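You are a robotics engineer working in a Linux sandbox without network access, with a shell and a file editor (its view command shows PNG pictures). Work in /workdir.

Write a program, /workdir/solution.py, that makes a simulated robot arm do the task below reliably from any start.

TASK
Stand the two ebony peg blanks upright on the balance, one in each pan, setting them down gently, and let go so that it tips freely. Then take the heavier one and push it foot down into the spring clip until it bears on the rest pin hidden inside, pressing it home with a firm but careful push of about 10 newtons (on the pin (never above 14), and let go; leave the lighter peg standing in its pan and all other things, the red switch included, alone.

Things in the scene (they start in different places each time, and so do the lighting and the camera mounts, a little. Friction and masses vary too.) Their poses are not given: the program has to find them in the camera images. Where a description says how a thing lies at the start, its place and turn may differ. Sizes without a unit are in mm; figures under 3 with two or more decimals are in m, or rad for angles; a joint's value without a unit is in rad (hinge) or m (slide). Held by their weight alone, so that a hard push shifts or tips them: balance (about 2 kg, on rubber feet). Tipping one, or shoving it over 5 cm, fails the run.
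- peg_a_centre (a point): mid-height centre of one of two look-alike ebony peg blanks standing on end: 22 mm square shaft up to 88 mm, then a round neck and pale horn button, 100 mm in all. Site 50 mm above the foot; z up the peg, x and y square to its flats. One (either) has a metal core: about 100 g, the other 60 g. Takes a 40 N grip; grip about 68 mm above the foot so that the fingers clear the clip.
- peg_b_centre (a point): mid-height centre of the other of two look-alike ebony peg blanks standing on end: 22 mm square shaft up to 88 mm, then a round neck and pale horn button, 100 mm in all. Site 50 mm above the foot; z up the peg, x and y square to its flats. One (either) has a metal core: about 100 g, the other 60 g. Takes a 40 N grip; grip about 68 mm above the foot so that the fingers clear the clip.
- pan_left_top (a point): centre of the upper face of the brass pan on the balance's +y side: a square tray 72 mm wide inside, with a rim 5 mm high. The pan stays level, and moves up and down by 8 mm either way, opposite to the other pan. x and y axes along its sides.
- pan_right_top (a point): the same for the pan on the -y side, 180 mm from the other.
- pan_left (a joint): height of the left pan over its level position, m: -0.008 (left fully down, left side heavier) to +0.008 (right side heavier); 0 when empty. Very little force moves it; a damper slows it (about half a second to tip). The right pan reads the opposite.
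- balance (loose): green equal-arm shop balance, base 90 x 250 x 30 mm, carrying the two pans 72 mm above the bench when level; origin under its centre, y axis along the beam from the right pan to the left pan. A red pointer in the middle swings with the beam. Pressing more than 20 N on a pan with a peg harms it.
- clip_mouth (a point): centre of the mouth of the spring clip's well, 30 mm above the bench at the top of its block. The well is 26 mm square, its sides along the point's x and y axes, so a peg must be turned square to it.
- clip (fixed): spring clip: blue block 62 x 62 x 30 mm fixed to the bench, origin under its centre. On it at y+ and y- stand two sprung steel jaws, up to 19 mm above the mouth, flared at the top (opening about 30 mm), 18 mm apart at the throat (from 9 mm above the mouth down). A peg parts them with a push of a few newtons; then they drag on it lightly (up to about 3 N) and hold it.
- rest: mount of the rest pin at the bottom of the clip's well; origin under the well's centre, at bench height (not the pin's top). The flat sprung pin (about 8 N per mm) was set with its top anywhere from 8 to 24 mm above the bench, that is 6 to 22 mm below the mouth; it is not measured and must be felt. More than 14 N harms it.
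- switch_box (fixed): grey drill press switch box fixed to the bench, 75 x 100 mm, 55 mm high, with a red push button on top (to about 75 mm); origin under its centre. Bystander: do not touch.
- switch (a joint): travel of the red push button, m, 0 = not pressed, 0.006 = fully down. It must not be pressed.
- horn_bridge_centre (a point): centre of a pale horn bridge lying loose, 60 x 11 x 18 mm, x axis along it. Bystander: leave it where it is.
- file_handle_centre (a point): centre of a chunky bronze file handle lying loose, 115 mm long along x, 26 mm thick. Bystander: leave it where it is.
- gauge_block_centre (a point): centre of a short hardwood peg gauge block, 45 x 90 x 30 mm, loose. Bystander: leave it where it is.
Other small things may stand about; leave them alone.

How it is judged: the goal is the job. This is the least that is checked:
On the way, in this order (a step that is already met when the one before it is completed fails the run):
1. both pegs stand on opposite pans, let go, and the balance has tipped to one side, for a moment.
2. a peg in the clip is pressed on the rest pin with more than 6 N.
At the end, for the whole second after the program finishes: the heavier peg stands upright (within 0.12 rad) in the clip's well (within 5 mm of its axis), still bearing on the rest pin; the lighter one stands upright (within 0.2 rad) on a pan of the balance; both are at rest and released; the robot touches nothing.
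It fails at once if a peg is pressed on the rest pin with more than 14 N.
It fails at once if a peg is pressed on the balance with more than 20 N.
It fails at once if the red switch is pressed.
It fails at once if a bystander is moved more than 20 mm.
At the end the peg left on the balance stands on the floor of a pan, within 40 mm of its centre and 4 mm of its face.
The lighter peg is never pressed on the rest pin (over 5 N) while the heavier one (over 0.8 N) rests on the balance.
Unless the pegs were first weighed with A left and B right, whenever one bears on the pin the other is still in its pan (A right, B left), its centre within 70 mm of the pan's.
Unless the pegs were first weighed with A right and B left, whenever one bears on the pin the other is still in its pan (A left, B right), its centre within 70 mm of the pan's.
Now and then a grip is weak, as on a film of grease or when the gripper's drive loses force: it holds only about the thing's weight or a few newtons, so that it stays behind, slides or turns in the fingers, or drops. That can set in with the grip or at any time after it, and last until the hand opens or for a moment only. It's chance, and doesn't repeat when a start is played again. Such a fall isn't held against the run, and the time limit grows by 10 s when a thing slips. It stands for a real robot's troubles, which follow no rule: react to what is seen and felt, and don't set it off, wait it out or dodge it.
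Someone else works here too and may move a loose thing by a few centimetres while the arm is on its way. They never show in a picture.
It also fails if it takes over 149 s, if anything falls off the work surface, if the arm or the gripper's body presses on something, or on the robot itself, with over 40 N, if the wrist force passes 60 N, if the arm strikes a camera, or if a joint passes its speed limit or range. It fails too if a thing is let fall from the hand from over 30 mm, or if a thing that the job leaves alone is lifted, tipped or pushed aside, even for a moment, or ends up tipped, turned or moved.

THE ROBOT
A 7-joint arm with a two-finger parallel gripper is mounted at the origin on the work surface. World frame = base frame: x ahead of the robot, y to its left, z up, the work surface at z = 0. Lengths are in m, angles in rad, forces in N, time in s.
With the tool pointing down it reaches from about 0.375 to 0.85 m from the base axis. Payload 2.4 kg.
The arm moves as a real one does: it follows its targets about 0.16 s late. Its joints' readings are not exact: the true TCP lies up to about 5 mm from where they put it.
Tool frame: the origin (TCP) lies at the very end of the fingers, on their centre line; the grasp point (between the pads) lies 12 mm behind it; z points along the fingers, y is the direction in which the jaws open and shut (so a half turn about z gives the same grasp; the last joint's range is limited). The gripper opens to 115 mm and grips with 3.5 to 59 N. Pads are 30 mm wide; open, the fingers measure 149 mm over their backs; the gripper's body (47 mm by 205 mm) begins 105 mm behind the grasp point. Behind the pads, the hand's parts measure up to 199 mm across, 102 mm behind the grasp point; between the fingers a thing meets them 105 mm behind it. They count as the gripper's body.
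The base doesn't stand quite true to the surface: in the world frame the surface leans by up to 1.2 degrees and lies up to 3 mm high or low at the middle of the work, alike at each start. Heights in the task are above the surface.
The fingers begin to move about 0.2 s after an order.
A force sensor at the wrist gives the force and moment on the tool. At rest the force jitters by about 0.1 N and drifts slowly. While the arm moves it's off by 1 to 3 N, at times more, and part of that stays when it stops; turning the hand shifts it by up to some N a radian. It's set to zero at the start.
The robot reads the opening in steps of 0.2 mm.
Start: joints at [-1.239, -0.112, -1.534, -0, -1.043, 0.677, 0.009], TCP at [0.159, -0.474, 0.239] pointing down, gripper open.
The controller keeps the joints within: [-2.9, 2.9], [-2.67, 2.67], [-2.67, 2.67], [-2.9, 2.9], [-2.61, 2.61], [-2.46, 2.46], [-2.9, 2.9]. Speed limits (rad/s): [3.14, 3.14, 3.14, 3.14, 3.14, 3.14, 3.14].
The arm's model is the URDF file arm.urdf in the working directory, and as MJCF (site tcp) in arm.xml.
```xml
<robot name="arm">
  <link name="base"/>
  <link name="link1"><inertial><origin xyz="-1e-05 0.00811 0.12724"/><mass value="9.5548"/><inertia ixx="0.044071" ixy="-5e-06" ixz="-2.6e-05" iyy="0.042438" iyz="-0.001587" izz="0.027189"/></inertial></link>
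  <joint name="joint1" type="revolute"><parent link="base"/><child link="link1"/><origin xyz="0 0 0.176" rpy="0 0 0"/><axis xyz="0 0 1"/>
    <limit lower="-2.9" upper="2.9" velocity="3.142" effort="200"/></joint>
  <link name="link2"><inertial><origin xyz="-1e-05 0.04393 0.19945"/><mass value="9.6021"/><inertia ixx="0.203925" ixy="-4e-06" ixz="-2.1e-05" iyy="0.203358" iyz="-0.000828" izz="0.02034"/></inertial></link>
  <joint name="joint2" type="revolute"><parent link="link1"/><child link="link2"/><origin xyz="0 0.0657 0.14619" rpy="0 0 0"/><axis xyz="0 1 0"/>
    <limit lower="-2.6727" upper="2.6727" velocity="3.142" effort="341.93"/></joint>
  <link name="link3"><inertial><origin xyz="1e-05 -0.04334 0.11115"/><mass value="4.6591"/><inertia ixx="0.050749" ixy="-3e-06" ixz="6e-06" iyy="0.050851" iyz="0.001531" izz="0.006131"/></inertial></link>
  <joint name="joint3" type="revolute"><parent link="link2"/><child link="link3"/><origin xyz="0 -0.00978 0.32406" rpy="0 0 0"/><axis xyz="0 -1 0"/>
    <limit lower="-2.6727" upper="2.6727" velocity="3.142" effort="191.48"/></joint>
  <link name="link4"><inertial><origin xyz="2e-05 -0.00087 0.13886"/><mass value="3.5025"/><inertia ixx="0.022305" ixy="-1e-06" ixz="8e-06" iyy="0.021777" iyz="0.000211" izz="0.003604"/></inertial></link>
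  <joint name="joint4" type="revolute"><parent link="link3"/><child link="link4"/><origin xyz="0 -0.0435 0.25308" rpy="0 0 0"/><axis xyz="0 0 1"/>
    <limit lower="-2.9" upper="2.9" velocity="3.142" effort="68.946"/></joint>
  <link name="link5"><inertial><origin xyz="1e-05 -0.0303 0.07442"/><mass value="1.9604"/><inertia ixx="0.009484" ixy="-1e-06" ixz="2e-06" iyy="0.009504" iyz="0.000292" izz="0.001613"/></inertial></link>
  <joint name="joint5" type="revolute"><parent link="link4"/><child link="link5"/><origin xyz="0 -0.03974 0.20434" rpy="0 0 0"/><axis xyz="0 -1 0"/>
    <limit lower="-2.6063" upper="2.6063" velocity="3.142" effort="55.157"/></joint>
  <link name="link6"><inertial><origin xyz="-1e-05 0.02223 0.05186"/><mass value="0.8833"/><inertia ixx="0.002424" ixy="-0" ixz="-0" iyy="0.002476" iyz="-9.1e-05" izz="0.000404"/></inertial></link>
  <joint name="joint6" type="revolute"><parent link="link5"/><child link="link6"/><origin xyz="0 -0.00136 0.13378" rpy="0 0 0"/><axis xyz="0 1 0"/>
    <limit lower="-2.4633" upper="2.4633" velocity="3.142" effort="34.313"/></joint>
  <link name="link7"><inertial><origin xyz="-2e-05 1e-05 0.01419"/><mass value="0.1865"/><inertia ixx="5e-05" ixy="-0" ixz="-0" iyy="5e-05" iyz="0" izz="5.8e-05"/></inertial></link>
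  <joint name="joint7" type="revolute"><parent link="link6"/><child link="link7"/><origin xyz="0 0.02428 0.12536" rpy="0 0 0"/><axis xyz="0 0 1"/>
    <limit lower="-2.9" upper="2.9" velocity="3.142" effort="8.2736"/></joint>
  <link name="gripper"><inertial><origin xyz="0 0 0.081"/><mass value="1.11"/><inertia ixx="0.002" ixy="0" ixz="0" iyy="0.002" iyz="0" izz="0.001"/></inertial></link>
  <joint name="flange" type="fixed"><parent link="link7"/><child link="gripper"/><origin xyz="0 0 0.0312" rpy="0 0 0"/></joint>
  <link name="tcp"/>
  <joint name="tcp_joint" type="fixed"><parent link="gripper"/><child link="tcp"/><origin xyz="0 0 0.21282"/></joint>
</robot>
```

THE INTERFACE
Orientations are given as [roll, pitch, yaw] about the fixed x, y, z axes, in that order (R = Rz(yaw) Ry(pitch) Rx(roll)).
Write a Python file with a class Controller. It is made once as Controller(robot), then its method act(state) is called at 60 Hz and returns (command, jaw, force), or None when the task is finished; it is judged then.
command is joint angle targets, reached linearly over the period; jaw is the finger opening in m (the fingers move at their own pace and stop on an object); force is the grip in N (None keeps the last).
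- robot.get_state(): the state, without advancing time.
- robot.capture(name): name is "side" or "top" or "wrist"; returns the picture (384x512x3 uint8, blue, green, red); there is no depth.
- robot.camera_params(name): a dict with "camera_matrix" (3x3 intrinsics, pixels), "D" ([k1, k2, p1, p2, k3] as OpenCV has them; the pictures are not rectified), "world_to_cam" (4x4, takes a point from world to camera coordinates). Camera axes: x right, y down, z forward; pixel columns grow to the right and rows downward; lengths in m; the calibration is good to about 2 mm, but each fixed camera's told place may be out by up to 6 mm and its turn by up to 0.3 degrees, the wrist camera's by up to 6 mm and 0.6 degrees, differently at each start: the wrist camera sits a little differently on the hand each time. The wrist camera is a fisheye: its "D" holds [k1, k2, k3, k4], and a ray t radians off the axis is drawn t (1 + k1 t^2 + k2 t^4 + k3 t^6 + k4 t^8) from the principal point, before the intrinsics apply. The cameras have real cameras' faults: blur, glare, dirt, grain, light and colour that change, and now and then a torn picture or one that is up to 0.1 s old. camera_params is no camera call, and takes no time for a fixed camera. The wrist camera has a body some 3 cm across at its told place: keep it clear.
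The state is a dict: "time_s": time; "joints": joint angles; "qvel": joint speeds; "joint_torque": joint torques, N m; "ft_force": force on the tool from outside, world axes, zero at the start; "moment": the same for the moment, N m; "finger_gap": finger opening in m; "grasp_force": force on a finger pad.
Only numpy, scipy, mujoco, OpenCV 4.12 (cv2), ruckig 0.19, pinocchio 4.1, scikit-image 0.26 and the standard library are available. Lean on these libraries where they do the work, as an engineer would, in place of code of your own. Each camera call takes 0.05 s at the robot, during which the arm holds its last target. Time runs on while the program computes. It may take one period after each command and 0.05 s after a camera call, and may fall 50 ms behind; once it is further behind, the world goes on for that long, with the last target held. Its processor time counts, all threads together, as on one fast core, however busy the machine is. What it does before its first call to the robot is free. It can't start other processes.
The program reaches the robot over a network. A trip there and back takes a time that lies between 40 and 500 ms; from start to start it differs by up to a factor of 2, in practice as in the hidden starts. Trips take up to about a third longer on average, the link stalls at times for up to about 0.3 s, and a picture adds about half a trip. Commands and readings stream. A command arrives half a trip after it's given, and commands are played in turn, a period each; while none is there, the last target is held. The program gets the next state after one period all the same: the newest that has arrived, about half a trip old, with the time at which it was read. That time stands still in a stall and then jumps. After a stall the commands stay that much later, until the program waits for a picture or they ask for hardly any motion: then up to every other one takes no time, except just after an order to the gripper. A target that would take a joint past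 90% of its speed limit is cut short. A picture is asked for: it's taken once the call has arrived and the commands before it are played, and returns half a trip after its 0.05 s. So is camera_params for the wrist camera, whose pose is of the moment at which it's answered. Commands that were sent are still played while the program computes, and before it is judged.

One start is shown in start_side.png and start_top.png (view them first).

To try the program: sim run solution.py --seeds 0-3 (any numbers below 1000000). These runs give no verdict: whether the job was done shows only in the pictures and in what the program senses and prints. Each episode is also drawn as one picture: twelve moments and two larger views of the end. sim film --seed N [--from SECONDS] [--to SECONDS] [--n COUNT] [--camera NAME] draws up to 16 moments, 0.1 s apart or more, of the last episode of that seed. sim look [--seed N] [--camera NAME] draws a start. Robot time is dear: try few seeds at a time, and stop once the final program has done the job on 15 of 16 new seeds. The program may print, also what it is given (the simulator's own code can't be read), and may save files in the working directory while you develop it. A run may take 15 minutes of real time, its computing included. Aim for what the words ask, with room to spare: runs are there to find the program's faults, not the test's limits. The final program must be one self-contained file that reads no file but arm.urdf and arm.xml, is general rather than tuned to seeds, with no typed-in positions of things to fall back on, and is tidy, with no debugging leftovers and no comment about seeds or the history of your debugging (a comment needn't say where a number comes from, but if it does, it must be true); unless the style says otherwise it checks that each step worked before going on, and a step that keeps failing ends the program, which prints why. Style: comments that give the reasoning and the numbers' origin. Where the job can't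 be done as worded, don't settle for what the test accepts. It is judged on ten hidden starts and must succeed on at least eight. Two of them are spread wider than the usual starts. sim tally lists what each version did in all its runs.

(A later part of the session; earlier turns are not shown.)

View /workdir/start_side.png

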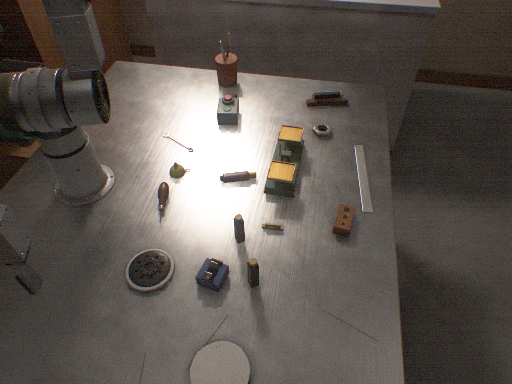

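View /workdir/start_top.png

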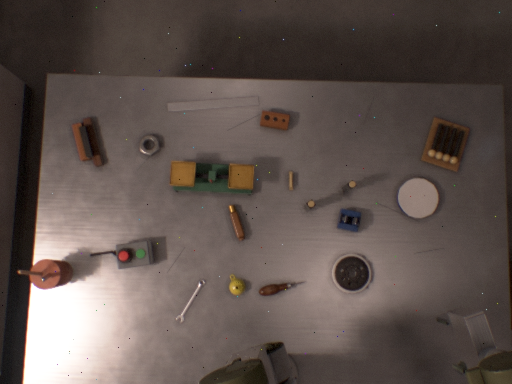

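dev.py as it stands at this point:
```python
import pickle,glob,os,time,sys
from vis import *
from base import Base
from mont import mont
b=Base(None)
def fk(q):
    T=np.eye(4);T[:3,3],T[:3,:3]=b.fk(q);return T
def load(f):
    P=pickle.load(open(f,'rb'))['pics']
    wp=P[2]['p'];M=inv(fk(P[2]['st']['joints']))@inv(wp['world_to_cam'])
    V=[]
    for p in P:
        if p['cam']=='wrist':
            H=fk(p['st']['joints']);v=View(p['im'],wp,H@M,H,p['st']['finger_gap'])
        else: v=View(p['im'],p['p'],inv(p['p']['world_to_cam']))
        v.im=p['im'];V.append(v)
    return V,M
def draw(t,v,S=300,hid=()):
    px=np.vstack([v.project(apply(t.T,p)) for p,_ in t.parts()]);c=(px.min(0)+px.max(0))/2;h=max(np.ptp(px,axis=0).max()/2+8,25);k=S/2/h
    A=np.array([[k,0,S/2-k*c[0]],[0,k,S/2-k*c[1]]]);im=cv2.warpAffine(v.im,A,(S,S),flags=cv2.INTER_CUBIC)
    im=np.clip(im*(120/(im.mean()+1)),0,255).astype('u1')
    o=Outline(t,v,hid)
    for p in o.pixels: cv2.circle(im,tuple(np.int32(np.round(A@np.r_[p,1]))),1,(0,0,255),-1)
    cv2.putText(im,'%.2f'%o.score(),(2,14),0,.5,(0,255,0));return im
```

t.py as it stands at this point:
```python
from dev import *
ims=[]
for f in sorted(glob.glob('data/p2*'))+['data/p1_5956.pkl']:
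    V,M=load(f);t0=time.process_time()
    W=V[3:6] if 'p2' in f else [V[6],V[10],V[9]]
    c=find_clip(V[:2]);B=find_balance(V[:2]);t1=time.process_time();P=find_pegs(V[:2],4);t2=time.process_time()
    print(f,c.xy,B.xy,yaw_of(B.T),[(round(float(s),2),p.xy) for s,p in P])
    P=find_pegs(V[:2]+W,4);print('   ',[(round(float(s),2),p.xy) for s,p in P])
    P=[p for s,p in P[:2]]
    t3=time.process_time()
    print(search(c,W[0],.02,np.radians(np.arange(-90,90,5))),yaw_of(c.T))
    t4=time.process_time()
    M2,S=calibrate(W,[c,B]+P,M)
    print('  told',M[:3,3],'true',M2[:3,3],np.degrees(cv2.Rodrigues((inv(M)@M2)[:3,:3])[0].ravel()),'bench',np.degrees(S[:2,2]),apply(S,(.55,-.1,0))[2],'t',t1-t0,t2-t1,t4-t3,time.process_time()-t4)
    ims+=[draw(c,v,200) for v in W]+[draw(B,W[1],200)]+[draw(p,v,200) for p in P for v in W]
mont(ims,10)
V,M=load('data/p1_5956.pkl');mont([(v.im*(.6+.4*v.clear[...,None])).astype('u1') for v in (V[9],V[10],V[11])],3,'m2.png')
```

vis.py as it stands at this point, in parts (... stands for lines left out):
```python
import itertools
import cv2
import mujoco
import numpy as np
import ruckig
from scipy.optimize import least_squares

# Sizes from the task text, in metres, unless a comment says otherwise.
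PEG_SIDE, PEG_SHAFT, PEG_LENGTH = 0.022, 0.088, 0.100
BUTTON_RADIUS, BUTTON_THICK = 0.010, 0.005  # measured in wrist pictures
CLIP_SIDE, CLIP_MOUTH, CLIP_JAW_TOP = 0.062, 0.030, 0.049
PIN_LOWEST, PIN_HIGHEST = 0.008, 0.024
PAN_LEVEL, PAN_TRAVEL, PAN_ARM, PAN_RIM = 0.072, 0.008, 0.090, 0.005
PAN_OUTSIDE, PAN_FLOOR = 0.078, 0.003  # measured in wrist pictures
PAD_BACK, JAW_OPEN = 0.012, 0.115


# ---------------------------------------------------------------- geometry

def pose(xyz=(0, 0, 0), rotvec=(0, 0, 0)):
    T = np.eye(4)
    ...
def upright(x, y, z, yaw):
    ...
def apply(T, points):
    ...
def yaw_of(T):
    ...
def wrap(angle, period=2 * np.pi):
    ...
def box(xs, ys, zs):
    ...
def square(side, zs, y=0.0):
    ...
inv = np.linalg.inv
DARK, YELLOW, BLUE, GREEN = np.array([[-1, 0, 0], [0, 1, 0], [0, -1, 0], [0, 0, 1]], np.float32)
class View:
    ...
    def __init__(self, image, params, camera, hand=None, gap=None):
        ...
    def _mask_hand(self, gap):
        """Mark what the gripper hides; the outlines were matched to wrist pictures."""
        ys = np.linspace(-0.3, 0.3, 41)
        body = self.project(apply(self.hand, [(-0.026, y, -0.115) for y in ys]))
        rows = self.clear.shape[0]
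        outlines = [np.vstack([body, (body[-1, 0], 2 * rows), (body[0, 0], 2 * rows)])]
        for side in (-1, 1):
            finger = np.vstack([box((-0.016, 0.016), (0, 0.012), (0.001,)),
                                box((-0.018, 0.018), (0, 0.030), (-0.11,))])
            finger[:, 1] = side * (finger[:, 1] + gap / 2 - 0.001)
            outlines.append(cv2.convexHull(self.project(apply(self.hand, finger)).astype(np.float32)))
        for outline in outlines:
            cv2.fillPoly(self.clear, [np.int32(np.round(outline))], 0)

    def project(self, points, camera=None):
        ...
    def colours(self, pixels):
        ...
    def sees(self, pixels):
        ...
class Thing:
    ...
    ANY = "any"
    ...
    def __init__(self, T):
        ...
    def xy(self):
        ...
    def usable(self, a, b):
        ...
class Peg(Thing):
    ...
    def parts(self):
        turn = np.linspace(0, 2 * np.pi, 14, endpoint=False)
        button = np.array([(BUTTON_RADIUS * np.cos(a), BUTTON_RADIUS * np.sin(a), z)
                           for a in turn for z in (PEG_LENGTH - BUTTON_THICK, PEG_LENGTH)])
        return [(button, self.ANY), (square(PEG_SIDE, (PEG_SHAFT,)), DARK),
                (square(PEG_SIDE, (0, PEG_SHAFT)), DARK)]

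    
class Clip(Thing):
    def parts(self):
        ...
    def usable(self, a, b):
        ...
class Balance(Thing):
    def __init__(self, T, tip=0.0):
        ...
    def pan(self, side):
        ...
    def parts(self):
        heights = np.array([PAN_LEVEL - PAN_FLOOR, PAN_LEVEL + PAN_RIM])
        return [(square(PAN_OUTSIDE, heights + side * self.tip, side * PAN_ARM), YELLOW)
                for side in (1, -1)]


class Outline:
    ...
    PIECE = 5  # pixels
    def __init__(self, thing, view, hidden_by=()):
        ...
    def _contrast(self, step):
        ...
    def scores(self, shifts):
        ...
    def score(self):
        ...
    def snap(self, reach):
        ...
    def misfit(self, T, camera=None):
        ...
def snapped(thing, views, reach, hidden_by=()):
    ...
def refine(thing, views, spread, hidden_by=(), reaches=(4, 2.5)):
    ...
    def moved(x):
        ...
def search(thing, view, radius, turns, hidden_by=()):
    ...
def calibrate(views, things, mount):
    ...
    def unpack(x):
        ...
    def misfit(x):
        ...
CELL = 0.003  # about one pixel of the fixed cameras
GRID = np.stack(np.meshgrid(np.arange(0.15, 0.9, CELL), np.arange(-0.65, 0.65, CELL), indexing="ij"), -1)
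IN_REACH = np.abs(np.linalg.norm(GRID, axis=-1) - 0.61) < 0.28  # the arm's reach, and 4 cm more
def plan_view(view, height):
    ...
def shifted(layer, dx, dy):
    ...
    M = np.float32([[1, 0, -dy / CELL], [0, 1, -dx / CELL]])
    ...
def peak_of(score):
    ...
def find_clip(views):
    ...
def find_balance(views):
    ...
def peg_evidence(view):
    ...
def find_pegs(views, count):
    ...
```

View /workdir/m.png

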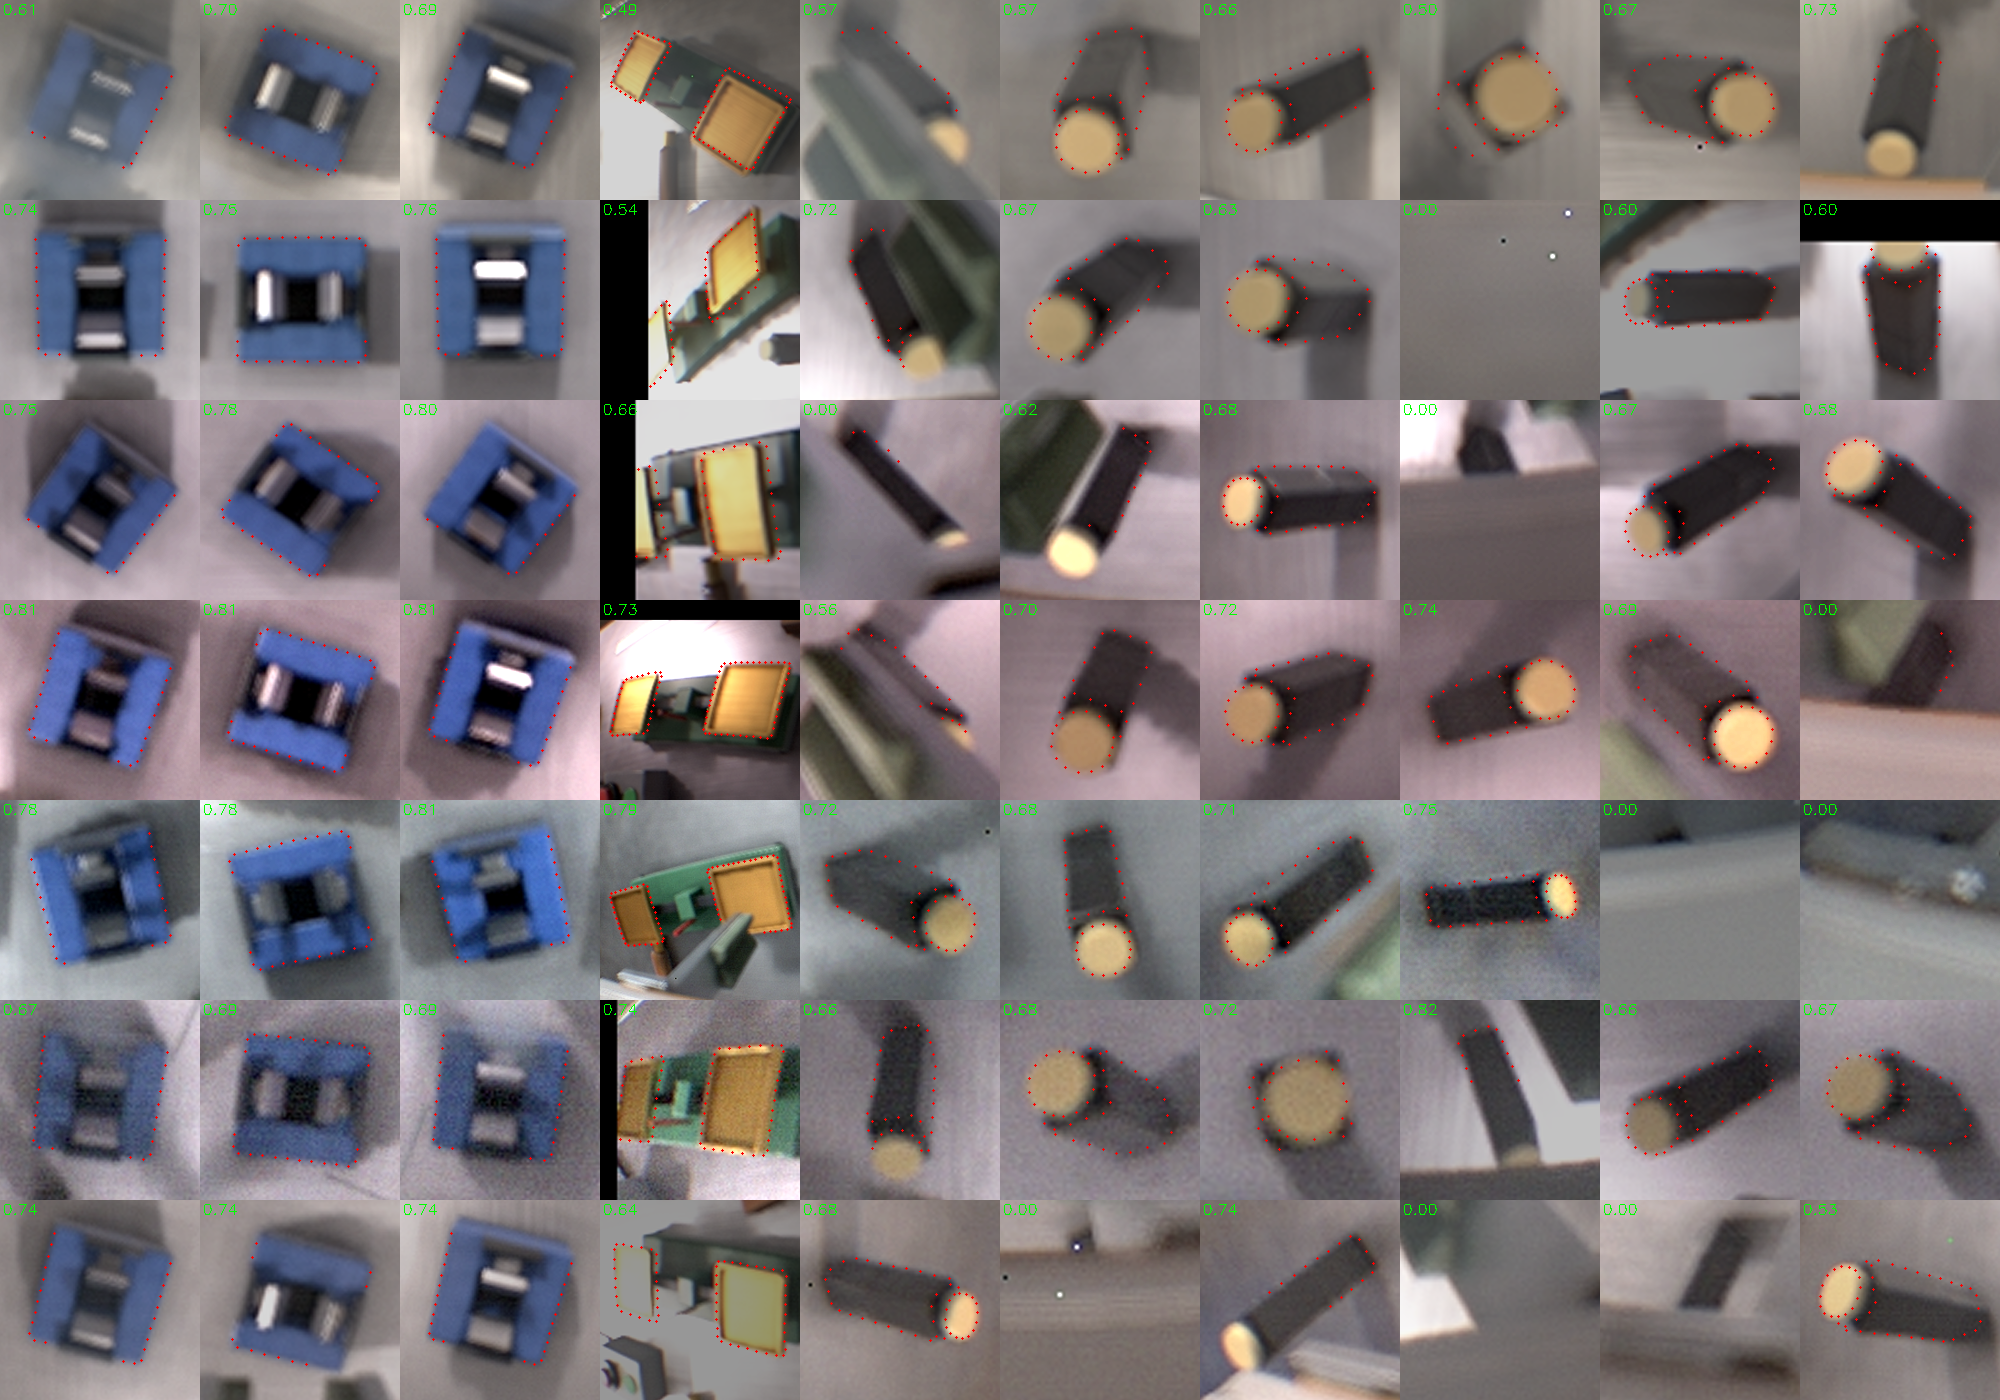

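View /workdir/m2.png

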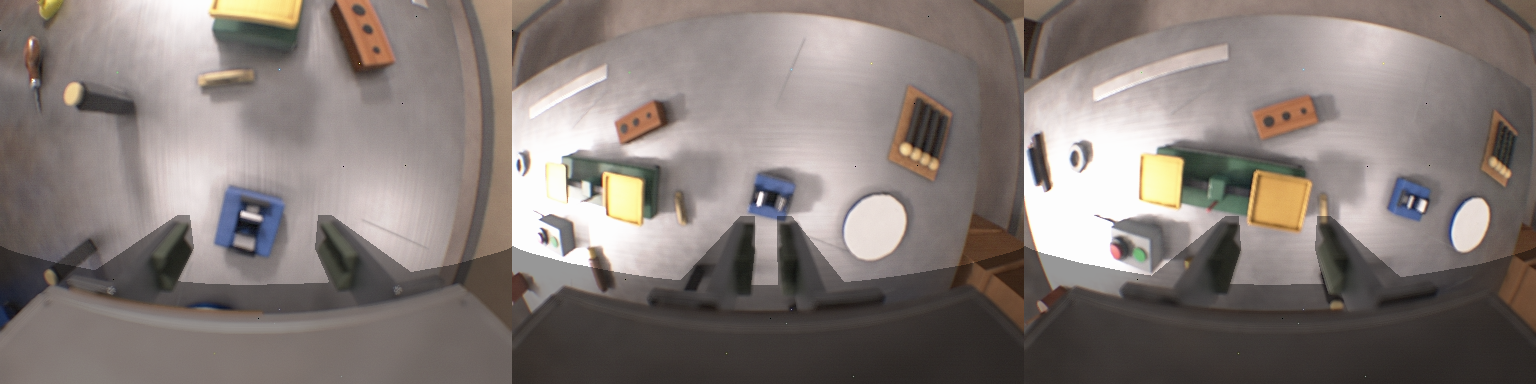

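```bash
cd /workdir; sed -i 's/(-0.026, y, -0.115)/(-0.019, y, -0.122)/' vis.py; cat > t.py <<'E'
from dev import *
import vis
ims=[];A=[]
def scan(p,W):
    T=p.T;sc=[]
    for a in np.radians(np.arange(0,90,5)):
        p.T=T@upright(0,0,0,a);sc.append([Outline(p,v).score() for v in W])
    sc=np.array(sc);p.T=T@upright(0,0,0,np.radians(5*sc.sum(1).argmax()));return sc
for f in sorted(glob.glob('data/p2*'))+['data/p1_5956.pkl']:
    V,M=load(f)
    W=V[3:6] if 'p2' in f else [V[6],V[10],V[9]]
    c=find_clip(V[:2]);B=find_balance(V[:2]);P=[p for s,p in find_pegs(V[:2]+W,2)]
    search(c,W[0],.02,np.radians(np.arange(-90,90,5)))
    M2,S=calibrate(W,[c,B]+P,M)
    for p in P: sc=scan(p,W);print(sc.argmax(0)*5,np.ptp(sc,axis=0))
    for t in [c,B]+P:t.T=inv(S)@t.T
    A.append((W,[c,B]+P,[t.T.copy() for t in [c,B]+P],M))
    v=max(W,key=lambda v:v.im[200:260,150:350].mean())
    G=np.stack(np.meshgrid(np.arange(-.03,.03,.00025),np.arange(-.09,.09,.00025),[0],indexing='ij'),-1)[:,:,0]
    for cam in (v.hand@M,v.camera):
        im=cv2.remap(v.im,np.float32(v.project(apply(v.hand,G),cam)),None,cv2.INTER_CUBIC);im=np.clip(im*(120/im.mean()),0,255).astype('u1')
        im[:,[130,590]]=(0,0,255);im[60]=(0,0,255);ims.append(im)
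mont(ims,2)
def cost(k):
    tot=[];S_=[]
    for W,th,T0,M in A:
        for t,T in zip(th,T0):t.T=T.copy()
        M2,S=calibrate(W,th,M);S_.append(np.r_[np.degrees(S[:2,2]),1e3*apply(S,(.55,-.15,0))[2],1e3*M2[:3,3]])
        tot.append(np.mean(np.concatenate([o.misfit(t.T)**2 for t in th if isinstance(t,k) for o in snapped(t,W,2.5)])))
    return np.mean(tot),np.mean(S_,0),np.std(S_,0)
np.set_printoptions(precision=2)
for n,k,vals in [('BUTTON_RADIUS',Peg,[.009,.0095,.01,.0105]),('BUTTON_THICK',Peg,[.002,.003,.004,.005,.006]),('PAN_OUTSIDE',Balance,[.076,.078,.08,.082]),('PAN_FLOOR',Balance,[-.002,0,.002,.004]),('CLIP_SIDE',Clip,[.06,.061,.062,.063])]:
    r=[]
    for x in vals: setattr(vis,n,x);r.append(cost(k));print(n,x,*r[-1])
    setattr(vis,n,vals[np.argmin([a[0] for a in r])])
E
python3 t.py
```

View /workdir/m.png

```text
[10  5 10] [0.2667 0.1547 0.08  ]
[10  5  5] [0.1135 0.1549 0.1761]
[5 0 0] [0.1212 0.0777 0.122 ]
[ 0 80 75] [0.     0.0668 0.145 ]
[80 30 85] [0.5036 0.0913 0.1141]
[15  5 10] [0.1465 0.0756 0.0516]
[ 0 80 10] [0.1655 0.1383 0.0645]
[45  0  0] [0.1329 0.13   0.1332]
[ 0 85 15] [0.1466 0.119  0.0613]
[0 0 0] [0.2517 0.     0.    ]
[10 80 85] [0.2597 0.1126 0.1431]
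[ 0 10  0] [0.0372 0.145  0.2394]
[85  0 10] [0.0646 0.     0.2726]
[ 0  0 80] [0.     0.     0.1381]
BUTTON_RADIUS 0.009 0.5088452025817805 [  -0.16    0.58   -0.47  -81.92   -5.84 -193.65] [0.21 0.36 1.68 2.71 3.11 1.53]
BUTTON_RADIUS 0.0095 0.423815365562291 [  -0.2     0.56   -0.59  -81.91   -5.48 -193.74] [0.17 0.37 1.62 2.78 2.97 1.47]
BUTTON_RADIUS 0.01 0.40066883217074334 [  -0.3     0.55   -0.81  -82.09   -5.27 -193.84] [0.14 0.37 1.55 2.78 2.82 1.45]
BUTTON_RADIUS 0.0105 0.4437745131256641 [  -0.3     0.54   -1.05  -82.2    -5.36 -194.02] [0.18 0.38 1.51 2.6  2.84 1.44]
BUTTON_THICK 0.002 0.41404206608790106 [  -0.23    0.51   -0.78  -81.73   -5.22 -193.92] [0.17 0.38 1.56 2.73 2.96 1.46]
BUTTON_THICK 0.003 0.39938204781889786 [  -0.25    0.52   -0.76  -81.81   -5.3  -193.89] [0.17 0.37 1.62 2.74 2.97 1.46]
BUTTON_THICK 0.004 0.39835765395866024 [  -0.27    0.53   -0.78  -81.94   -5.29 -193.87] [0.15 0.37 1.58 2.8  2.93 1.45]
BUTTON_THICK 0.005 0.4033484890308675 [  -0.27    0.54   -0.77  -82.09   -5.28 -193.85] [0.15 0.37 1.58 2.73 2.86 1.45]
BUTTON_THICK 0.006 0.40186158992036913 [  -0.27    0.55   -0.79  -82.18   -5.15 -193.85] [0.13 0.37 1.56 2.79 2.8  1.47]
PAN_OUTSIDE 0.076 0.41206917435754004 [  -0.42    0.07   -0.04  -81.63   -4.74 -193.45] [0.44 0.77 1.96 2.58 2.61 1.44]
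PAN_OUTSIDE 0.078 0.3790932722448856 [  -0.28    0.54   -0.79  -81.95   -5.3  -193.87] [0.16 0.38 1.58 2.76 2.91 1.45]
PAN_OUTSIDE 0.08 0.4546317476288971 [  -0.3     0.78   -1.54  -82.06   -5.52 -194.18] [0.24 0.33 1.32 2.86 3.13 1.52]
PAN_OUTSIDE 0.082 0.3941081143841689 [  -0.27    0.89   -1.65  -81.7    -5.31 -194.16] [0.3  0.29 1.38 3.01 2.43 1.57]
PAN_FLOOR -0.002 0.3924452251139327 [  -0.39    0.25   -0.63  -81.9    -4.49 -193.79] [0.28 0.62 1.73 2.84 2.46 1.43]
PAN_FLOOR 0 0.3675967288152817 [  -0.29    0.54   -0.69  -81.63   -5.06 -193.86] [0.2  0.39 1.68 3.1  2.83 1.46]
PAN_FLOOR 0.002 0.36098352701050995 [  -0.26    0.56   -0.76  -81.8    -5.22 -193.86] [0.16 0.36 1.59 2.86 2.85 1.45]
PAN_FLOOR 0.004 0.43646654425788334 [  -0.28    0.52   -0.78  -82.     -5.34 -193.87] [0.13 0.4  1.6  2.77 2.96 1.44]
CLIP_SIDE 0.06 0.5083040136429763 [  -0.55    0.85   -0.43  -81.39   -5.02 -192.69] [0.21 0.51 1.2  3.46 2.47 1.48]
CLIP_SIDE 0.061 0.24211847402887768 [  -0.44    0.72   -0.57  -81.53   -5.04 -193.16] [0.13 0.43 1.38 3.1  2.64 1.45]
CLIP_SIDE 0.062 0.11467769326535356 [  -0.26    0.56   -0.74  -81.8    -5.23 -193.86] [0.16 0.38 1.61 2.93 2.84 1.44]
CLIP_SIDE 0.063 0.16292949095962792 [  -0.07    0.39   -1.1   -82.37   -5.52 -194.69] [0.25 0.3  1.88 2.66 3.07 1.57]
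```

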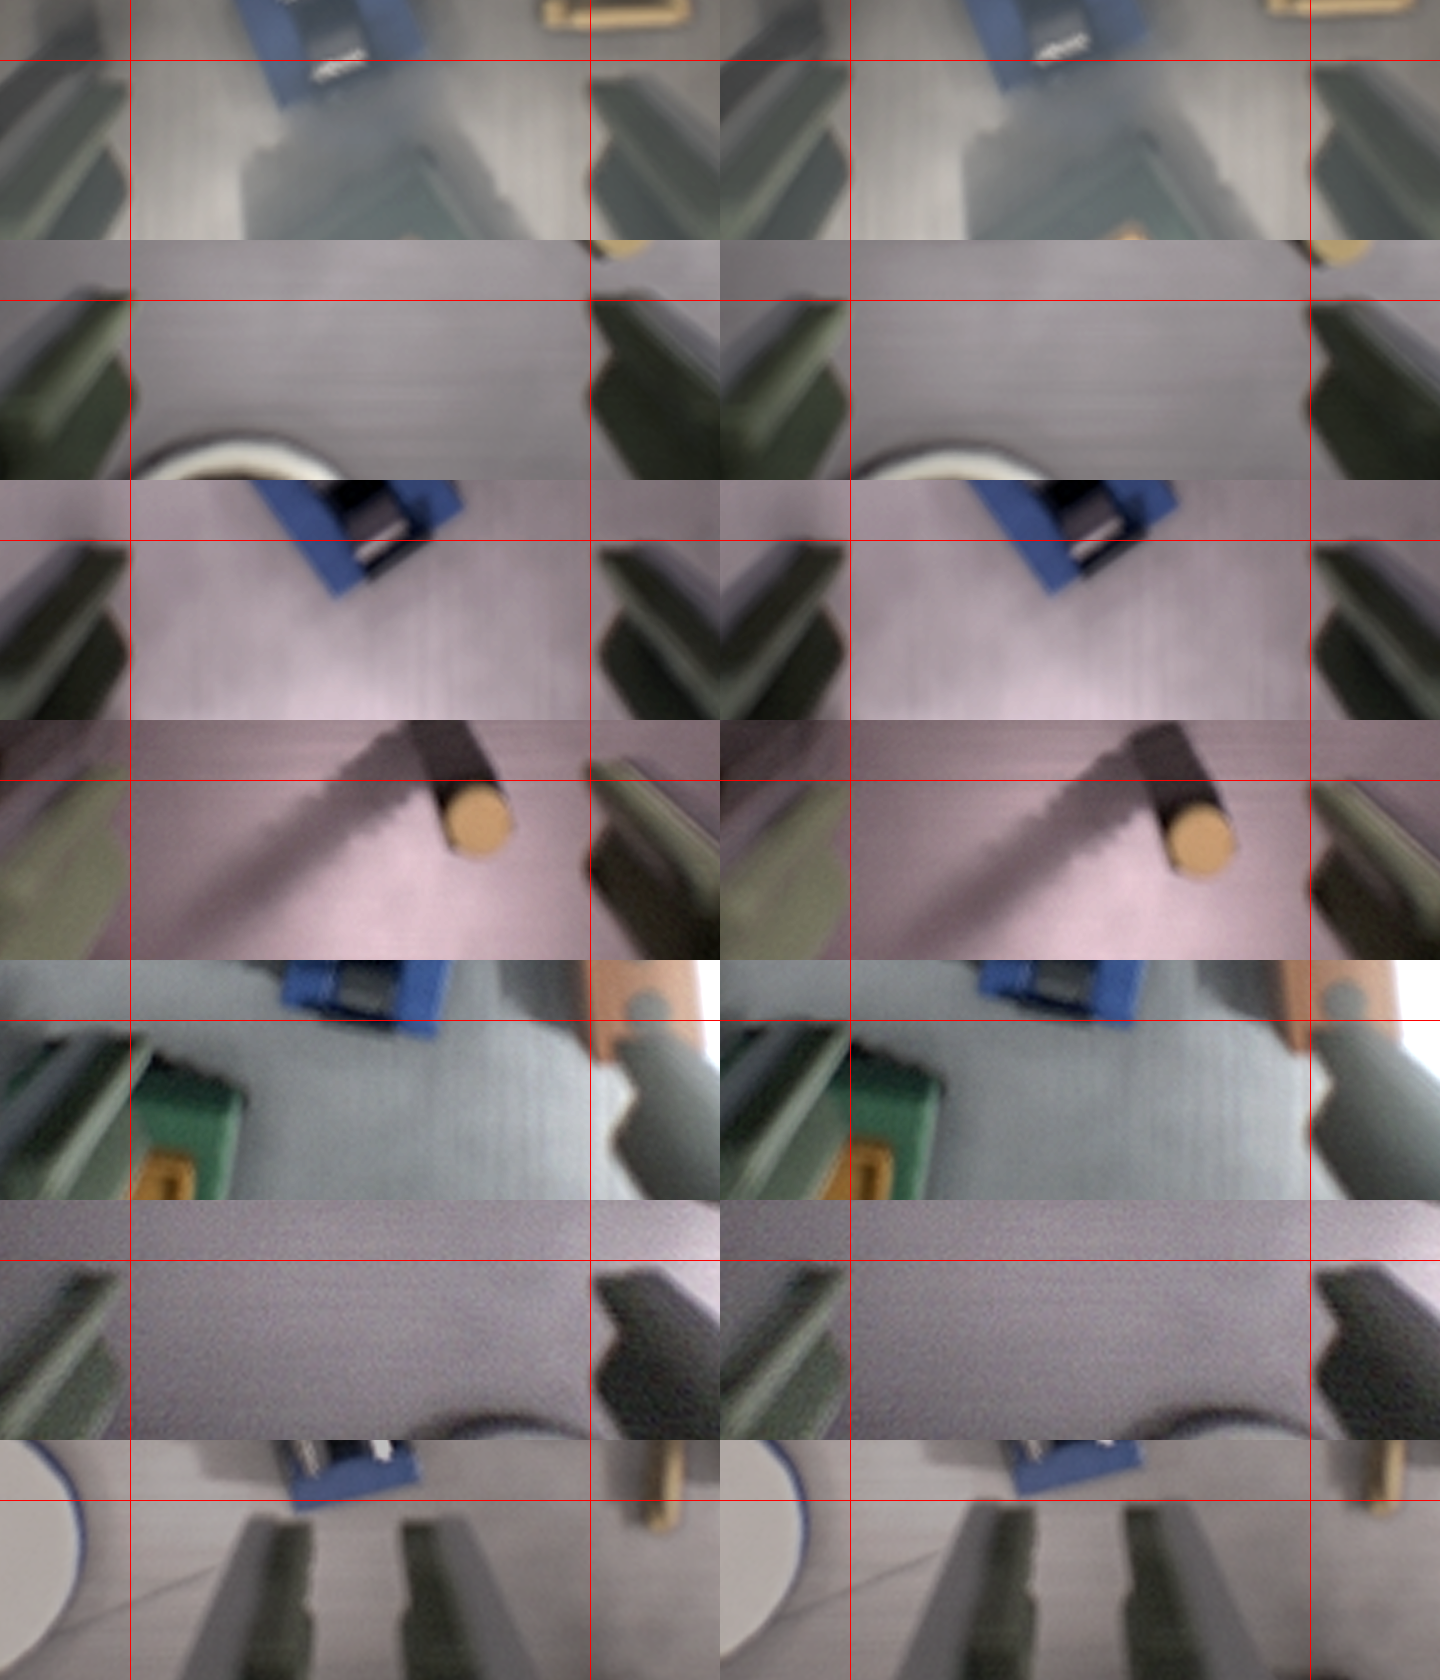

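```bash
cd /workdir; sed -i 's/= 0.010, 0.005  #/= 0.010, 0.004  #/; s/= 0.078, 0.003  #/= 0.078, 0.002  #/' vis.py
cat > ctl.py <<'E'


# ---------------------------------------------------------------- the arm

PERIOD = 1 / 60
FLIP = pose(rotvec=(np.pi, 0, 0))


def hand_pose(x, y, z, yaw, pitch):
    """The tool pointing down, then pitched about its jaw axis and turned."""
    return upright(x, y, z, yaw) @ pose(rotvec=(0, pitch, 0)) @ FLIP


class Arm:
    """Motion, force and pictures, all in the bench's frame.

    The methods that take time are generators which yield once per period.
    A hand target is (x, y, z, yaw, pitch).
    """

    def __init__(self, robot):
        self.model = mujoco.MjModel.from_xml_path("arm.xml")
        self.data = mujoco.MjData(self.model)
        self.robot, self.bench = robot, np.eye(4)
        self.state = robot.get_state()
        self.readings = [self.state]
        self.joints = np.array(self.state["joints"])
        self.jaw, self.grip = JAW_OPEN, 10.0
        self.lens = robot.camera_params("wrist")
        hand = self.forward(robot.get_state()["joints"])
        self.mount = inv(hand) @ inv(self.lens["world_to_cam"])
        self.target = np.r_[hand[:3, 3], yaw_of(hand), 0]

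    def update(self, state):
        if state["time_s"] > self.state["time_s"]:
            self.state = state
            self.readings = self.readings[-59:] + [state]

    def forward(self, joints):
        self.data.qpos[:] = joints
        mujoco.mj_kinematics(self.model, self.data)
        site, T = self.data.site("tcp"), np.eye(4)
        T[:3, :3], T[:3, 3] = site.xmat.reshape(3, 3), site.xpos
        return inv(self.bench) @ T

    def aim(self, target):
        """Step the joint targets to a hand target close to the last one."""
        self.target = np.array(target)
        goal, J, q = self.bench @ hand_pose(*target), np.zeros((6, 7)), self.joints.copy()
        for _ in range(2):
            T = self.bench @ self.forward(q)
            mujoco.mj_comPos(self.model, self.data)
            mujoco.mj_jacSite(self.model, self.data, J[:3], J[3:], self.model.site("tcp").id)
            error = np.r_[goal[:3, 3] - T[:3, 3], cv2.Rodrigues(goal[:3, :3] @ T[:3, :3].T)[0].ravel()]
            q += J.T @ np.linalg.solve(J @ J.T + 1e-4 * np.eye(6), error)
        step = np.clip(q, *(self.model.jnt_range.T * 0.98)) - self.joints
        self.joints = self.joints + step / max(1, np.abs(step).max() / (2.3 * PERIOD))

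    @property
    def hand(self):
        return self.forward(self.state["joints"])

    @property
    def gap(self):
        return self.state["finger_gap"]

    def force(self, count=4):
        return np.mean([state["ft_force"] for state in self.readings[-count:]], 0)

    def wait(self, seconds):
        for _ in range(round(seconds / PERIOD)):
            yield

    def move(self, target, speed=0.3):
        """A straight, jerk-limited move of the hand target."""
        plan = ruckig.InputParameter(5)
        plan.current_position, plan.target_position = self.target, target
        plan.max_velocity = [speed] * 3 + [1.7, 0.8]
        plan.max_acceleration = [0.7] * 3 + [5, 2]
        plan.max_jerk = [4] * 3 + [30, 10]
        plan.synchronization = ruckig.Synchronization.Phase
        path = ruckig.Trajectory(5)
        ruckig.Ruckig(5).calculate(plan, path)
        for t in np.arange(0, path.duration, PERIOD) + PERIOD:
            self.aim(path.at_time(min(t, path.duration))[0])
            yield

    def move_z(self, z, speed=0.3):
        yield from self.move(np.r_[self.target[:2], z, self.target[3:]], speed)

    def settle(self, within=0.0007):
        """Wait until the readings, which come about half a second late, show the hand at rest on target."""
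        for _ in range(150):
            if (np.linalg.norm(self.hand[:3, 3] - self.target[:3]) < within
                    and np.abs(self.state["joints"] - self.joints).max() < 8 * within
                    and np.abs(self.state["qvel"]).max() < 30 * within):
                return
            yield

    def set_jaw(self, opening, grip):
        """Order an opening, and wait until the fingers get there or are stopped."""
        before, self.jaw, self.grip = self.gap, opening, grip
        for _ in range(150):
            yield
            still = np.ptp([state["finger_gap"] for state in self.readings[-8:]]) < 0.0003
            if abs(self.gap - opening) < 0.002 or (still and abs(self.gap - before) > 0.002):
                return

    def look(self):
        """A wrist picture; the call's own delay lets the arm finish settling."""
        yield from self.settle(0.004)
        image = self.robot.capture("wrist")
        self.update(self.robot.get_state())
        hand = self.hand
        return View(image, self.lens, hand @ self.mount, hand, self.gap)

    def fixed_view(self, name):
        params = self.robot.camera_params(name)
        return View(self.robot.capture(name), params, inv(params["world_to_cam"] @ self.bench))

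    def adopt(self, mount, bench):
        """Switch to a calibrated mount and bench frame, keeping the hand where it is."""
        self.mount, self.bench = mount, self.bench @ bench
        self.target[:3] = apply(inv(bench), self.target[:3])


# ---------------------------------------------------------------- the job

GRIP_HEIGHT = 0.068
APPROACH_GAP = 0.056
FIRM_GRIP, LIGHT_GRIP = 35.0, 8.0
CRUISE = PEG_LENGTH + 0.025
PIN_RATE, PRESS = 8000.0, 10.0


class Setback(Exception):
    """A step went wrong in a way that another try may mend."""


class Stop(Exception):
    """The job cannot go on."""


def wrist_yaws(xy, yaw, period):
    """The hand yaws equal to yaw, modulo period, that the last joint can reach at xy."""
    neutral = np.arctan2(xy[1], xy[0]) + np.pi
    turns = wrap(yaw + np.arange(0, 2 * np.pi - 1e-6, period) - neutral)
    return neutral + turns[np.abs(turns) < 2.6]


def distance_to_segment(point, a, b):
    along = np.clip(np.dot(point - a, b - a) / (np.dot(b - a, b - a) + 1e-12), 0, 1)
    return np.linalg.norm(a + along * (b - a) - point)


class Controller:
    def __init__(self, robot):
        cv2.setNumThreads(1)
        self.arm = Arm(robot)
        self.clip = self.balance = self.held = self.in_hand = None
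        self.pegs = []
        self.steps = self.job()

    def act(self, state):
        self.arm.update(state)
        try:
            next(self.steps)
        except StopIteration:
            return None
        except Stop as why:
            self.say(f"giving up: {why}")
            return None
        return self.arm.joints, self.arm.jaw, self.arm.grip

    def say(self, text):
        print(f"{self.arm.state['time_s']:6.1f} s  {text}")

    def job(self):
        yield from self.survey()
        # The far pan is filled first, so that the second peg need not pass over the first.
        self.pegs.sort(key=lambda peg: np.linalg.norm(peg.xy - self.balance.xy))
        far = max((1, -1), key=lambda side: np.linalg.norm(self.balance.pan(side)[:2] - self.pegs[1].xy))
        on_pan = {far: self.pegs[0], -far: self.pegs[1]}
        for side, peg in on_pan.items():
            yield from self.retry(self.stand_on_pan, peg, side)
        heavy = yield from self.retry(self.read_balance)
        yield from self.retry(self.seat_in_clip, on_pan[heavy])
        self.say("done")

    def retry(self, step, *args):
        for _ in range(4):
            try:
                return (yield from step(*args))
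            except Setback as why:
                self.say(why)
                raise Stop("dev")
        raise Stop(f"{step.__name__} keeps failing")

    def travel(self, target):
        """Up, across and down, with the fingers or the held peg clear of what is on the way."""
        arm, target = self.arm, np.array(target)
        hang = self.in_hand[2, 3] if self.held else 0
        floors = [peg.T[2, 3] for peg in self.pegs if peg is not self.held
                  and distance_to_segment(peg.xy, arm.target[:2], target[:2]) < 0.09]
        clear = CRUISE + max(floors + [0]) + hang
        if arm.target[2] < clear - 0.006:
            yield from arm.move_z(clear)
        if target[2] < clear - 0.006:
            yield from arm.move(np.r_[target[:2], clear, target[3:]])
        yield from arm.move(target)

    def survey(self):
        arm = self.arm
        fixed = [arm.fixed_view("top"), arm.fixed_view("side")]
        self.clip, self.balance = find_clip(fixed), find_balance(fixed)
        inward = self.clip.xy * (1 - 0.1 / np.linalg.norm(self.clip.xy)) + (0, 0.04)
        views = []
        for xy, yaw in ((self.clip.xy, 0.5 * np.pi), (inward, np.pi), (self.clip.xy, 1.45 * np.pi)):
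            yield from arm.move((*xy, CRUISE + 0.015, yaw, 0))
            views.append((yield from arm.look()))
        found = find_pegs(fixed + views, 3)
        self.pegs = [peg for _, peg in found[:2]]
        search(self.clip, views[0], 0.02, np.radians(np.arange(-90, 90, 5)))
        things = [self.clip, self.balance] + self.pegs
        mount, bench = calibrate(views, things, arm.mount)
        self.say(f"pegs {[round(float(s), 2) for s, _ in found]} clip {[round(float(Outline(self.clip, v).score()), 2) for v in views]} lean {np.degrees(bench[:2, 2])} mount {mount[:3, 3]}")
        arm.adopt(mount, bench)
        for thing in things:
            thing.T = inv(bench) @ thing.T

    def clearance(self, peg, yaw):
        """Least distance from the open fingers, astride the peg, to a pan or the other peg."""
        fingers = apply(upright(*peg.xy, 0, yaw), box((-0.015, 0, 0.015), (-0.055, -0.03, 0.03, 0.055), (0,)))
        gaps = [np.linalg.norm(fingers[:, :2] - other.xy, axis=1).min() - 0.016
                for other in self.pegs if other is not peg]
        if peg.T[2, 3] < 0.03:
            gaps.append((np.abs(apply(inv(self.balance.T), fingers)[:, :2]) - (0.045, 0.13)).max(1).min())
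        return min(gaps)

    def pick(self, peg):
        arm = self.arm
        arm.jaw = JAW_OPEN
        yaw = arm.target[3]
        for _ in range(4):
            yield from self.travel((*peg.xy, peg.T[2, 3] + CRUISE, yaw, 0))
            view = yield from arm.look()
            expected = peg.xy.copy()
            search(peg, view, 0.045, np.radians(np.arange(-40, 50, 10)))
            score = refine(peg, [view], (0.005, 0.005, 0.0007, 0.004, 0.004, 0.2))
            self.say(f"peg {peg.T[:3, 3]} moved {peg.xy - expected} yaw {np.degrees(yaw_of(peg.T)):.1f} score {score:.2f}")
            if score < 0.4:
                raise Setback("the peg is not where it stood")
            yaw = min(wrist_yaws(peg.xy, yaw_of(peg.T), np.pi / 2),
                      key=lambda yaw: abs(yaw - arm.target[3]) + 0.5 * abs(yaw - np.pi)
                      - 200 * min(self.clearance(peg, yaw), 0.025))
            arm.jaw = APPROACH_GAP
            yield from arm.move((*peg.xy, arm.target[2], yaw, 0))
            if np.linalg.norm(peg.xy - expected) < 0.008:
                break
        yield from arm.move_z(peg.T[2, 3] + GRIP_HEIGHT - PAD_BACK, 0.1)
        view = yield from arm.look()
        search(peg, view, 0.009, np.radians(np.arange(-40, 50, 10)))
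        score = refine(peg, [view], (0.005, 0.005, 0.0007, 0.004, 0.004, 0.2))
        turn = wrap(yaw_of(peg.T) - yaw, np.pi / 2)
        self.say(f"astride {peg.xy - arm.target[:2]} z {peg.T[2, 3]:.4f} turn {np.degrees(turn):.1f} score {score:.2f}")
        if score < 0.4:
            raise Setback("the peg is not between the fingers")
        yield from arm.move((*peg.xy, arm.target[2], yaw + turn, 0), 0.02)
        yield from arm.set_jaw(0, LIGHT_GRIP)
        arm.grip = FIRM_GRIP
        yield from arm.wait(0.15)
        self.say(f"gap {arm.gap:.4f}")
        self.held, self.in_hand = peg, inv(arm.hand) @ upright(*peg.T[:3, 3], arm.target[3])
        self.in_hand[1, 3] = 0
        yield from arm.move_z(arm.target[2] + 0.025, 0.05)
        self.check_hold((yield from arm.look()))

    def check_hold(self, view):
        peg = self.held
        peg.T = view.hand @ self.in_hand
        score = refine(peg, [view], (0.001, 0.001, 0.001, 0.004, 0.01, 0.02))
        seen = inv(view.hand) @ peg.T
        self.say(f"hold {self.in_hand[:3, 3]} seen {seen[:3, 3]} tilt {np.degrees(seen[:2, 2])} score {score:.2f} gap {self.arm.gap:.4f} f {self.arm.state['grasp_force']:.1f}")
        if score < 0.4 or abs(self.arm.gap - PEG_SIDE) > 0.0015:
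            raise Setback("slipped")

    def hand_for(self, foot, yaw):
        """The hand target that puts the held peg's foot on a point."""
        return np.r_[foot - apply(hand_pose(0, 0, 0, yaw, 0), self.in_hand[:3, 3]), yaw, 0]

    def stand_on_pan(self, peg, side):
        arm, balance = self.arm, self.balance
        yield from self.pick(peg)
        yaw = yaw_of(balance.T) + np.pi
        yield from self.travel(self.hand_for(np.r_[balance.pan(side)[:2], CRUISE], yaw))
        view = yield from arm.look()
        self.check_hold(view)
        before = balance.pan(side)
        search(balance, view, 0.045, np.radians(np.arange(-12, 13, 3)), self.pegs)
        score = refine(balance, [view], (0.005, 0.005, 0.002, 0.004, 0.002, 0.05), self.pegs)
        self.say(f"pan {balance.pan(side)} moved {balance.pan(side) - before} score {score:.2f}")
        if score < 0.4:
            raise Setback("the balance is not where it stood")
        yield from arm.move(self.hand_for(np.r_[balance.pan(side)[:2], CRUISE], yaw))
        yield from arm.move(self.hand_for(balance.pan(side) + (0, 0, 0.006), yaw), 0.08)
        arm.grip = LIGHT_GRIP
        yield from arm.settle(0.002)
        free = arm.force(8)[2]
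        for _ in arm.move_z(arm.target[2] - 0.006 - (PAN_TRAVEL + side * balance.tip) / 2, 0.01):
            if arm.force()[2] - free > 3:
                self.say("touched")
                break
            yield
        yield from arm.wait(0.2)
        yield from arm.set_jaw(APPROACH_GAP, LIGHT_GRIP)
        peg.T, self.held = arm.hand @ self.in_hand, None
        yield from arm.move_z(PAN_LEVEL + PAN_TRAVEL + CRUISE, 0.15)
        view = self.last = yield from arm.look()
        tip, score = self.tip_seen(view)
        balance.tip = np.sign(tip) * PAN_TRAVEL
        peg.T = upright(*peg.xy, balance.pan(side)[2], yaw)
        search(peg, view, 0.009, [0])
        fit = refine(peg, [view], (0.005, 0.005, 0.0007, 0.004, 0.004, 0.2))
        self.say(f"tip {tip:.4f} {score:.2f} peg off {peg.T[:3, 3] - balance.pan(side)} {fit:.2f}")

    def tip_seen(self, view):
        tips = np.linspace(-1.5, 1.5, 13) * PAN_TRAVEL
        scores = [search(Balance(self.balance.T, tip), view, 0.015, [0], self.pegs) for tip in tips]
        return tips[np.argmax(scores)], max(scores)

    def read_balance(self):
        yield
        a, b = self.tip_seen(self.last), self.tip_seen(self.arm.fixed_view("side"))
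        self.say(f"tips {a} {b}")
        return -int(np.sign(a[0] + b[0]))

    def seat_in_clip(self, peg):
        arm, clip = self.arm, self.clip
        for p in self.pegs:
            p.T[2, 3] = min((self.balance.pan(s) for s in (1, -1)), key=lambda c: np.linalg.norm(c[:2] - p.xy))[2]
        yield from self.pick(peg)
        yaw = min(wrist_yaws(clip.xy, yaw_of(clip.T) + np.pi / 2, np.pi), key=lambda yaw: abs(yaw - arm.target[3]))
        above = (0, 0, CLIP_JAW_TOP + 0.01)
        yield from self.travel(self.hand_for(apply(clip.T, above), yaw))
        yield from arm.settle()
        view = yield from arm.look()
        self.check_hold(view)
        before = clip.T.copy()
        score = refine(clip, [view], (0.001, 0.001, 0.0007, 0.002, 0.002, 0.01), [peg])
        self.say(f"clip moved {(inv(before) @ clip.T)[:3, 3]} {score:.2f}")
        yield from arm.move(self.hand_for(apply(clip.T, (0, 0, CLIP_JAW_TOP + 0.002)), yaw), 0.02)
        yield from arm.settle()
        yield from arm.wait(0.3)
        free = arm.force(15)
        hang = self.in_hand[2, 3] + clip.T[2, 3]
        for _ in arm.move_z(hang + 0.034, 0.006):
            if arm.force()[2] - free[2] > 9:
                raise Stop("jam")
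            yield
        yield from arm.settle()
        drags = []
        while True:
            z, push = arm.hand[2, 3], arm.force()[2] - free[2]
            if z - hang > 0.028:
                drags.append(push)
            drag = np.clip(np.median(drags), 0, 3)
            if push - drag > PRESS - 1 or z - hang < 0.002:
                break
            limit = z - (PRESS - (push - drag)) / PIN_RATE
            arm.aim(arm.target - (0, 0, np.clip(arm.target[2] - limit, 0, 0.002 * PERIOD), 0, 0))
            yield
            if arm.state["time_s"] > 130:
                break
        self.say(f"push {push:.1f} drag {drag:.1f} foot {z - hang:.4f}")
        yield from arm.wait(1.5)
        for _ in arm.move_z(arm.target[2] + 0.003, 0.0007):
            if arm.force()[2] - free[2] < 4.5:
                break
            yield
        yield from arm.wait(0.6)
        yield from arm.set_jaw(APPROACH_GAP, LIGHT_GRIP)
        self.held = None
        yield from arm.move_z(0.15, 0.15)
        yield from arm.look()
        arm.fixed_view("side")
E
cat > wrap.py <<'E'

import pickle
np.set_printoptions(precision=4,suppress=True,linewidth=170)
class _R:
    def __init__(s,r): s.r=r; s.pics=[]; s.c=None
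    def get_state(s): return s.r.get_state()
    def camera_params(s,n):
        p=s.r.camera_params(n)
        if n=='wrist': s.lens=p
        return p
    def capture(s,n):
        im=s.r.capture(n);c=s.c
        s.pics.append(dict(cam=n,im=im,st=s.r.get_state(),p=s.lens if n=='wrist' else s.r.camera_params(n),bench=c.arm.bench,mount=c.arm.mount,things=None));return im
_C=Controller
class Controller(_C):
    def __init__(s,r):
        s.rr=_R(r);s.rr.c=s;s.log=[];super().__init__(s.rr)
    def act(s,st):
        try: o=super().act(st)
        except Exception:
            import traceback;print(traceback.format_exc());o=None
        for p in s.rr.pics[-3:]:
            if p['things'] is None and s.clip: p['things']=dict(clip=s.clip.T.copy(),bal=(s.balance.T.copy(),s.balance.tip),pegs=[g.T.copy() for g in s.pegs])
        s.log.append((st,s.arm.target.copy(),s.arm.forward(st['joints'])[:3,3],s.arm.jaw,s.arm.grip))
        if o is None or (st['time_s']>147 and len(s.log)%60==0):
            n='data/r_%d.pkl'%(int(s.rr.pics[0]['im'].sum())%100000);print(n)
            pickle.dump(dict(log=s.log,pics=s.rr.pics),open(n,'wb'))
        return o
E
cat > go.sh <<'E'
cat vis.py ctl.py > solution.py; cat solution.py wrap.py > devsol.py
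sim run devsol.py --seeds $1 > last.txt; grep -v drawn last.txt
python3 - <<'P'
import re,os
s=None
for l in open('last.txt'):
    m=re.match(r'seed (\d+):',l)
    if m:s=m[1]
    m=re.search(r'data/r_\d+.pkl',l)
    if m and os.path.exists(m[0]):os.rename(m[0],f'data/s{s}.pkl')
P
E
time bash go.sh 0
```

```text
seed 0: ran (62.93 s, 1.18 s of it while the program computed)
  peaks (forces smoothed over 0.04 s; joint_speed as a share of its limit): {'wrist_N': 3.8, 'joint_speed': 0.56}
  printed:
       9.3 s  pegs [0.82, 0.62, 0.28] clip [0.74, 0.74, 0.74] lean [-0.227   0.7421] mount [-0.084  -0.0022 -0.1931]
      11.9 s  peg [ 0.4688 -0.1316  0.0002] moved [ 0.0039 -0.0013] yaw 39.8 score 0.72
      14.9 s  astride [-0.0003 -0.0004] z 0.0005 turn 1.5 score 0.72
      16.3 s  gap 0.0220
      17.9 s  hold [-0.0002  0.      0.0553] seen [-0.0003 -0.      0.0553] tilt [ 0.3007 -0.0488] score 0.75 gap 0.0218 f 35.0
      21.4 s  hold [-0.0002  0.      0.0553] seen [-0.0004 -0.0001  0.0549] tilt [ 0.3005 -0.0613] score 0.73 gap 0.0218 f 35.0
      21.4 s  pan [0.6668 0.1351 0.0782] moved [-0.001  -0.0052  0.0062] score 0.79
      27.3 s  tip -0.0080 0.80 peg off [-0.0004  0.0002  0.0001] 0.61
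      31.4 s  peg [ 0.3781 -0.3262 -0.0001] moved [0.001  0.0004] yaw 29.1 score 0.64
      34.3 s  astride [0.001  0.0003] z -0.0002 turn 6.2 score 0.70
      36.0 s  gap 0.0220
      37.5 s  hold [-0.      0.      0.0552] seen [ 0.0001 -0.0003  0.0556] tilt [-0.2979  0.0352] score 0.73 gap 0.0218 f 35.0
      41.0 s  hold [-0.      0.      0.0552] seen [ 0.0002 -0.0002  0.0554] tilt [-0.4068 -0.0126] score 0.72 gap 0.0218 f 35.0
      41.0 s  pan [ 0.6336 -0.0402  0.0889] moved [-0.0004  0.0017  0.0028] score 0.67
      46.8 s  tip -0.0100 0.73 peg off [ 0.001  -0.0019  0.0001] 0.63
      46.9 s  tips (np.float64(-0.012), np.float32(0.7341244)) (np.float64(-0.006), np.float32(0.7087625))
      50.4 s  peg [0.6677 0.1334 0.0736] moved [ 0.0013 -0.0018] yaw 170.7 score 0.60
      52.8 s  astride [0.0001 0.0002] z 0.0738 turn 3.6 score 0.64
      54.3 s  gap 0.0227
      55.9 s  hold [0.     0.     0.0555] seen [-0.0003 -0.0004  0.056 ] tilt [-0.3614 -0.1084] score 0.53 gap 0.0221 f 34.9
      61.4 s  hold [0.     0.     0.0555] seen [-0.0006 -0.0003  0.0559] tilt [-0.291  -0.1071] score 0.36 gap 0.0221 f 34.9
      61.4 s  slipped
      61.4 s  giving up: dev
    data/r_77082.pkl
1 run

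real	0m41.245s
user	0m0.041s
sys	0m0.008s
```

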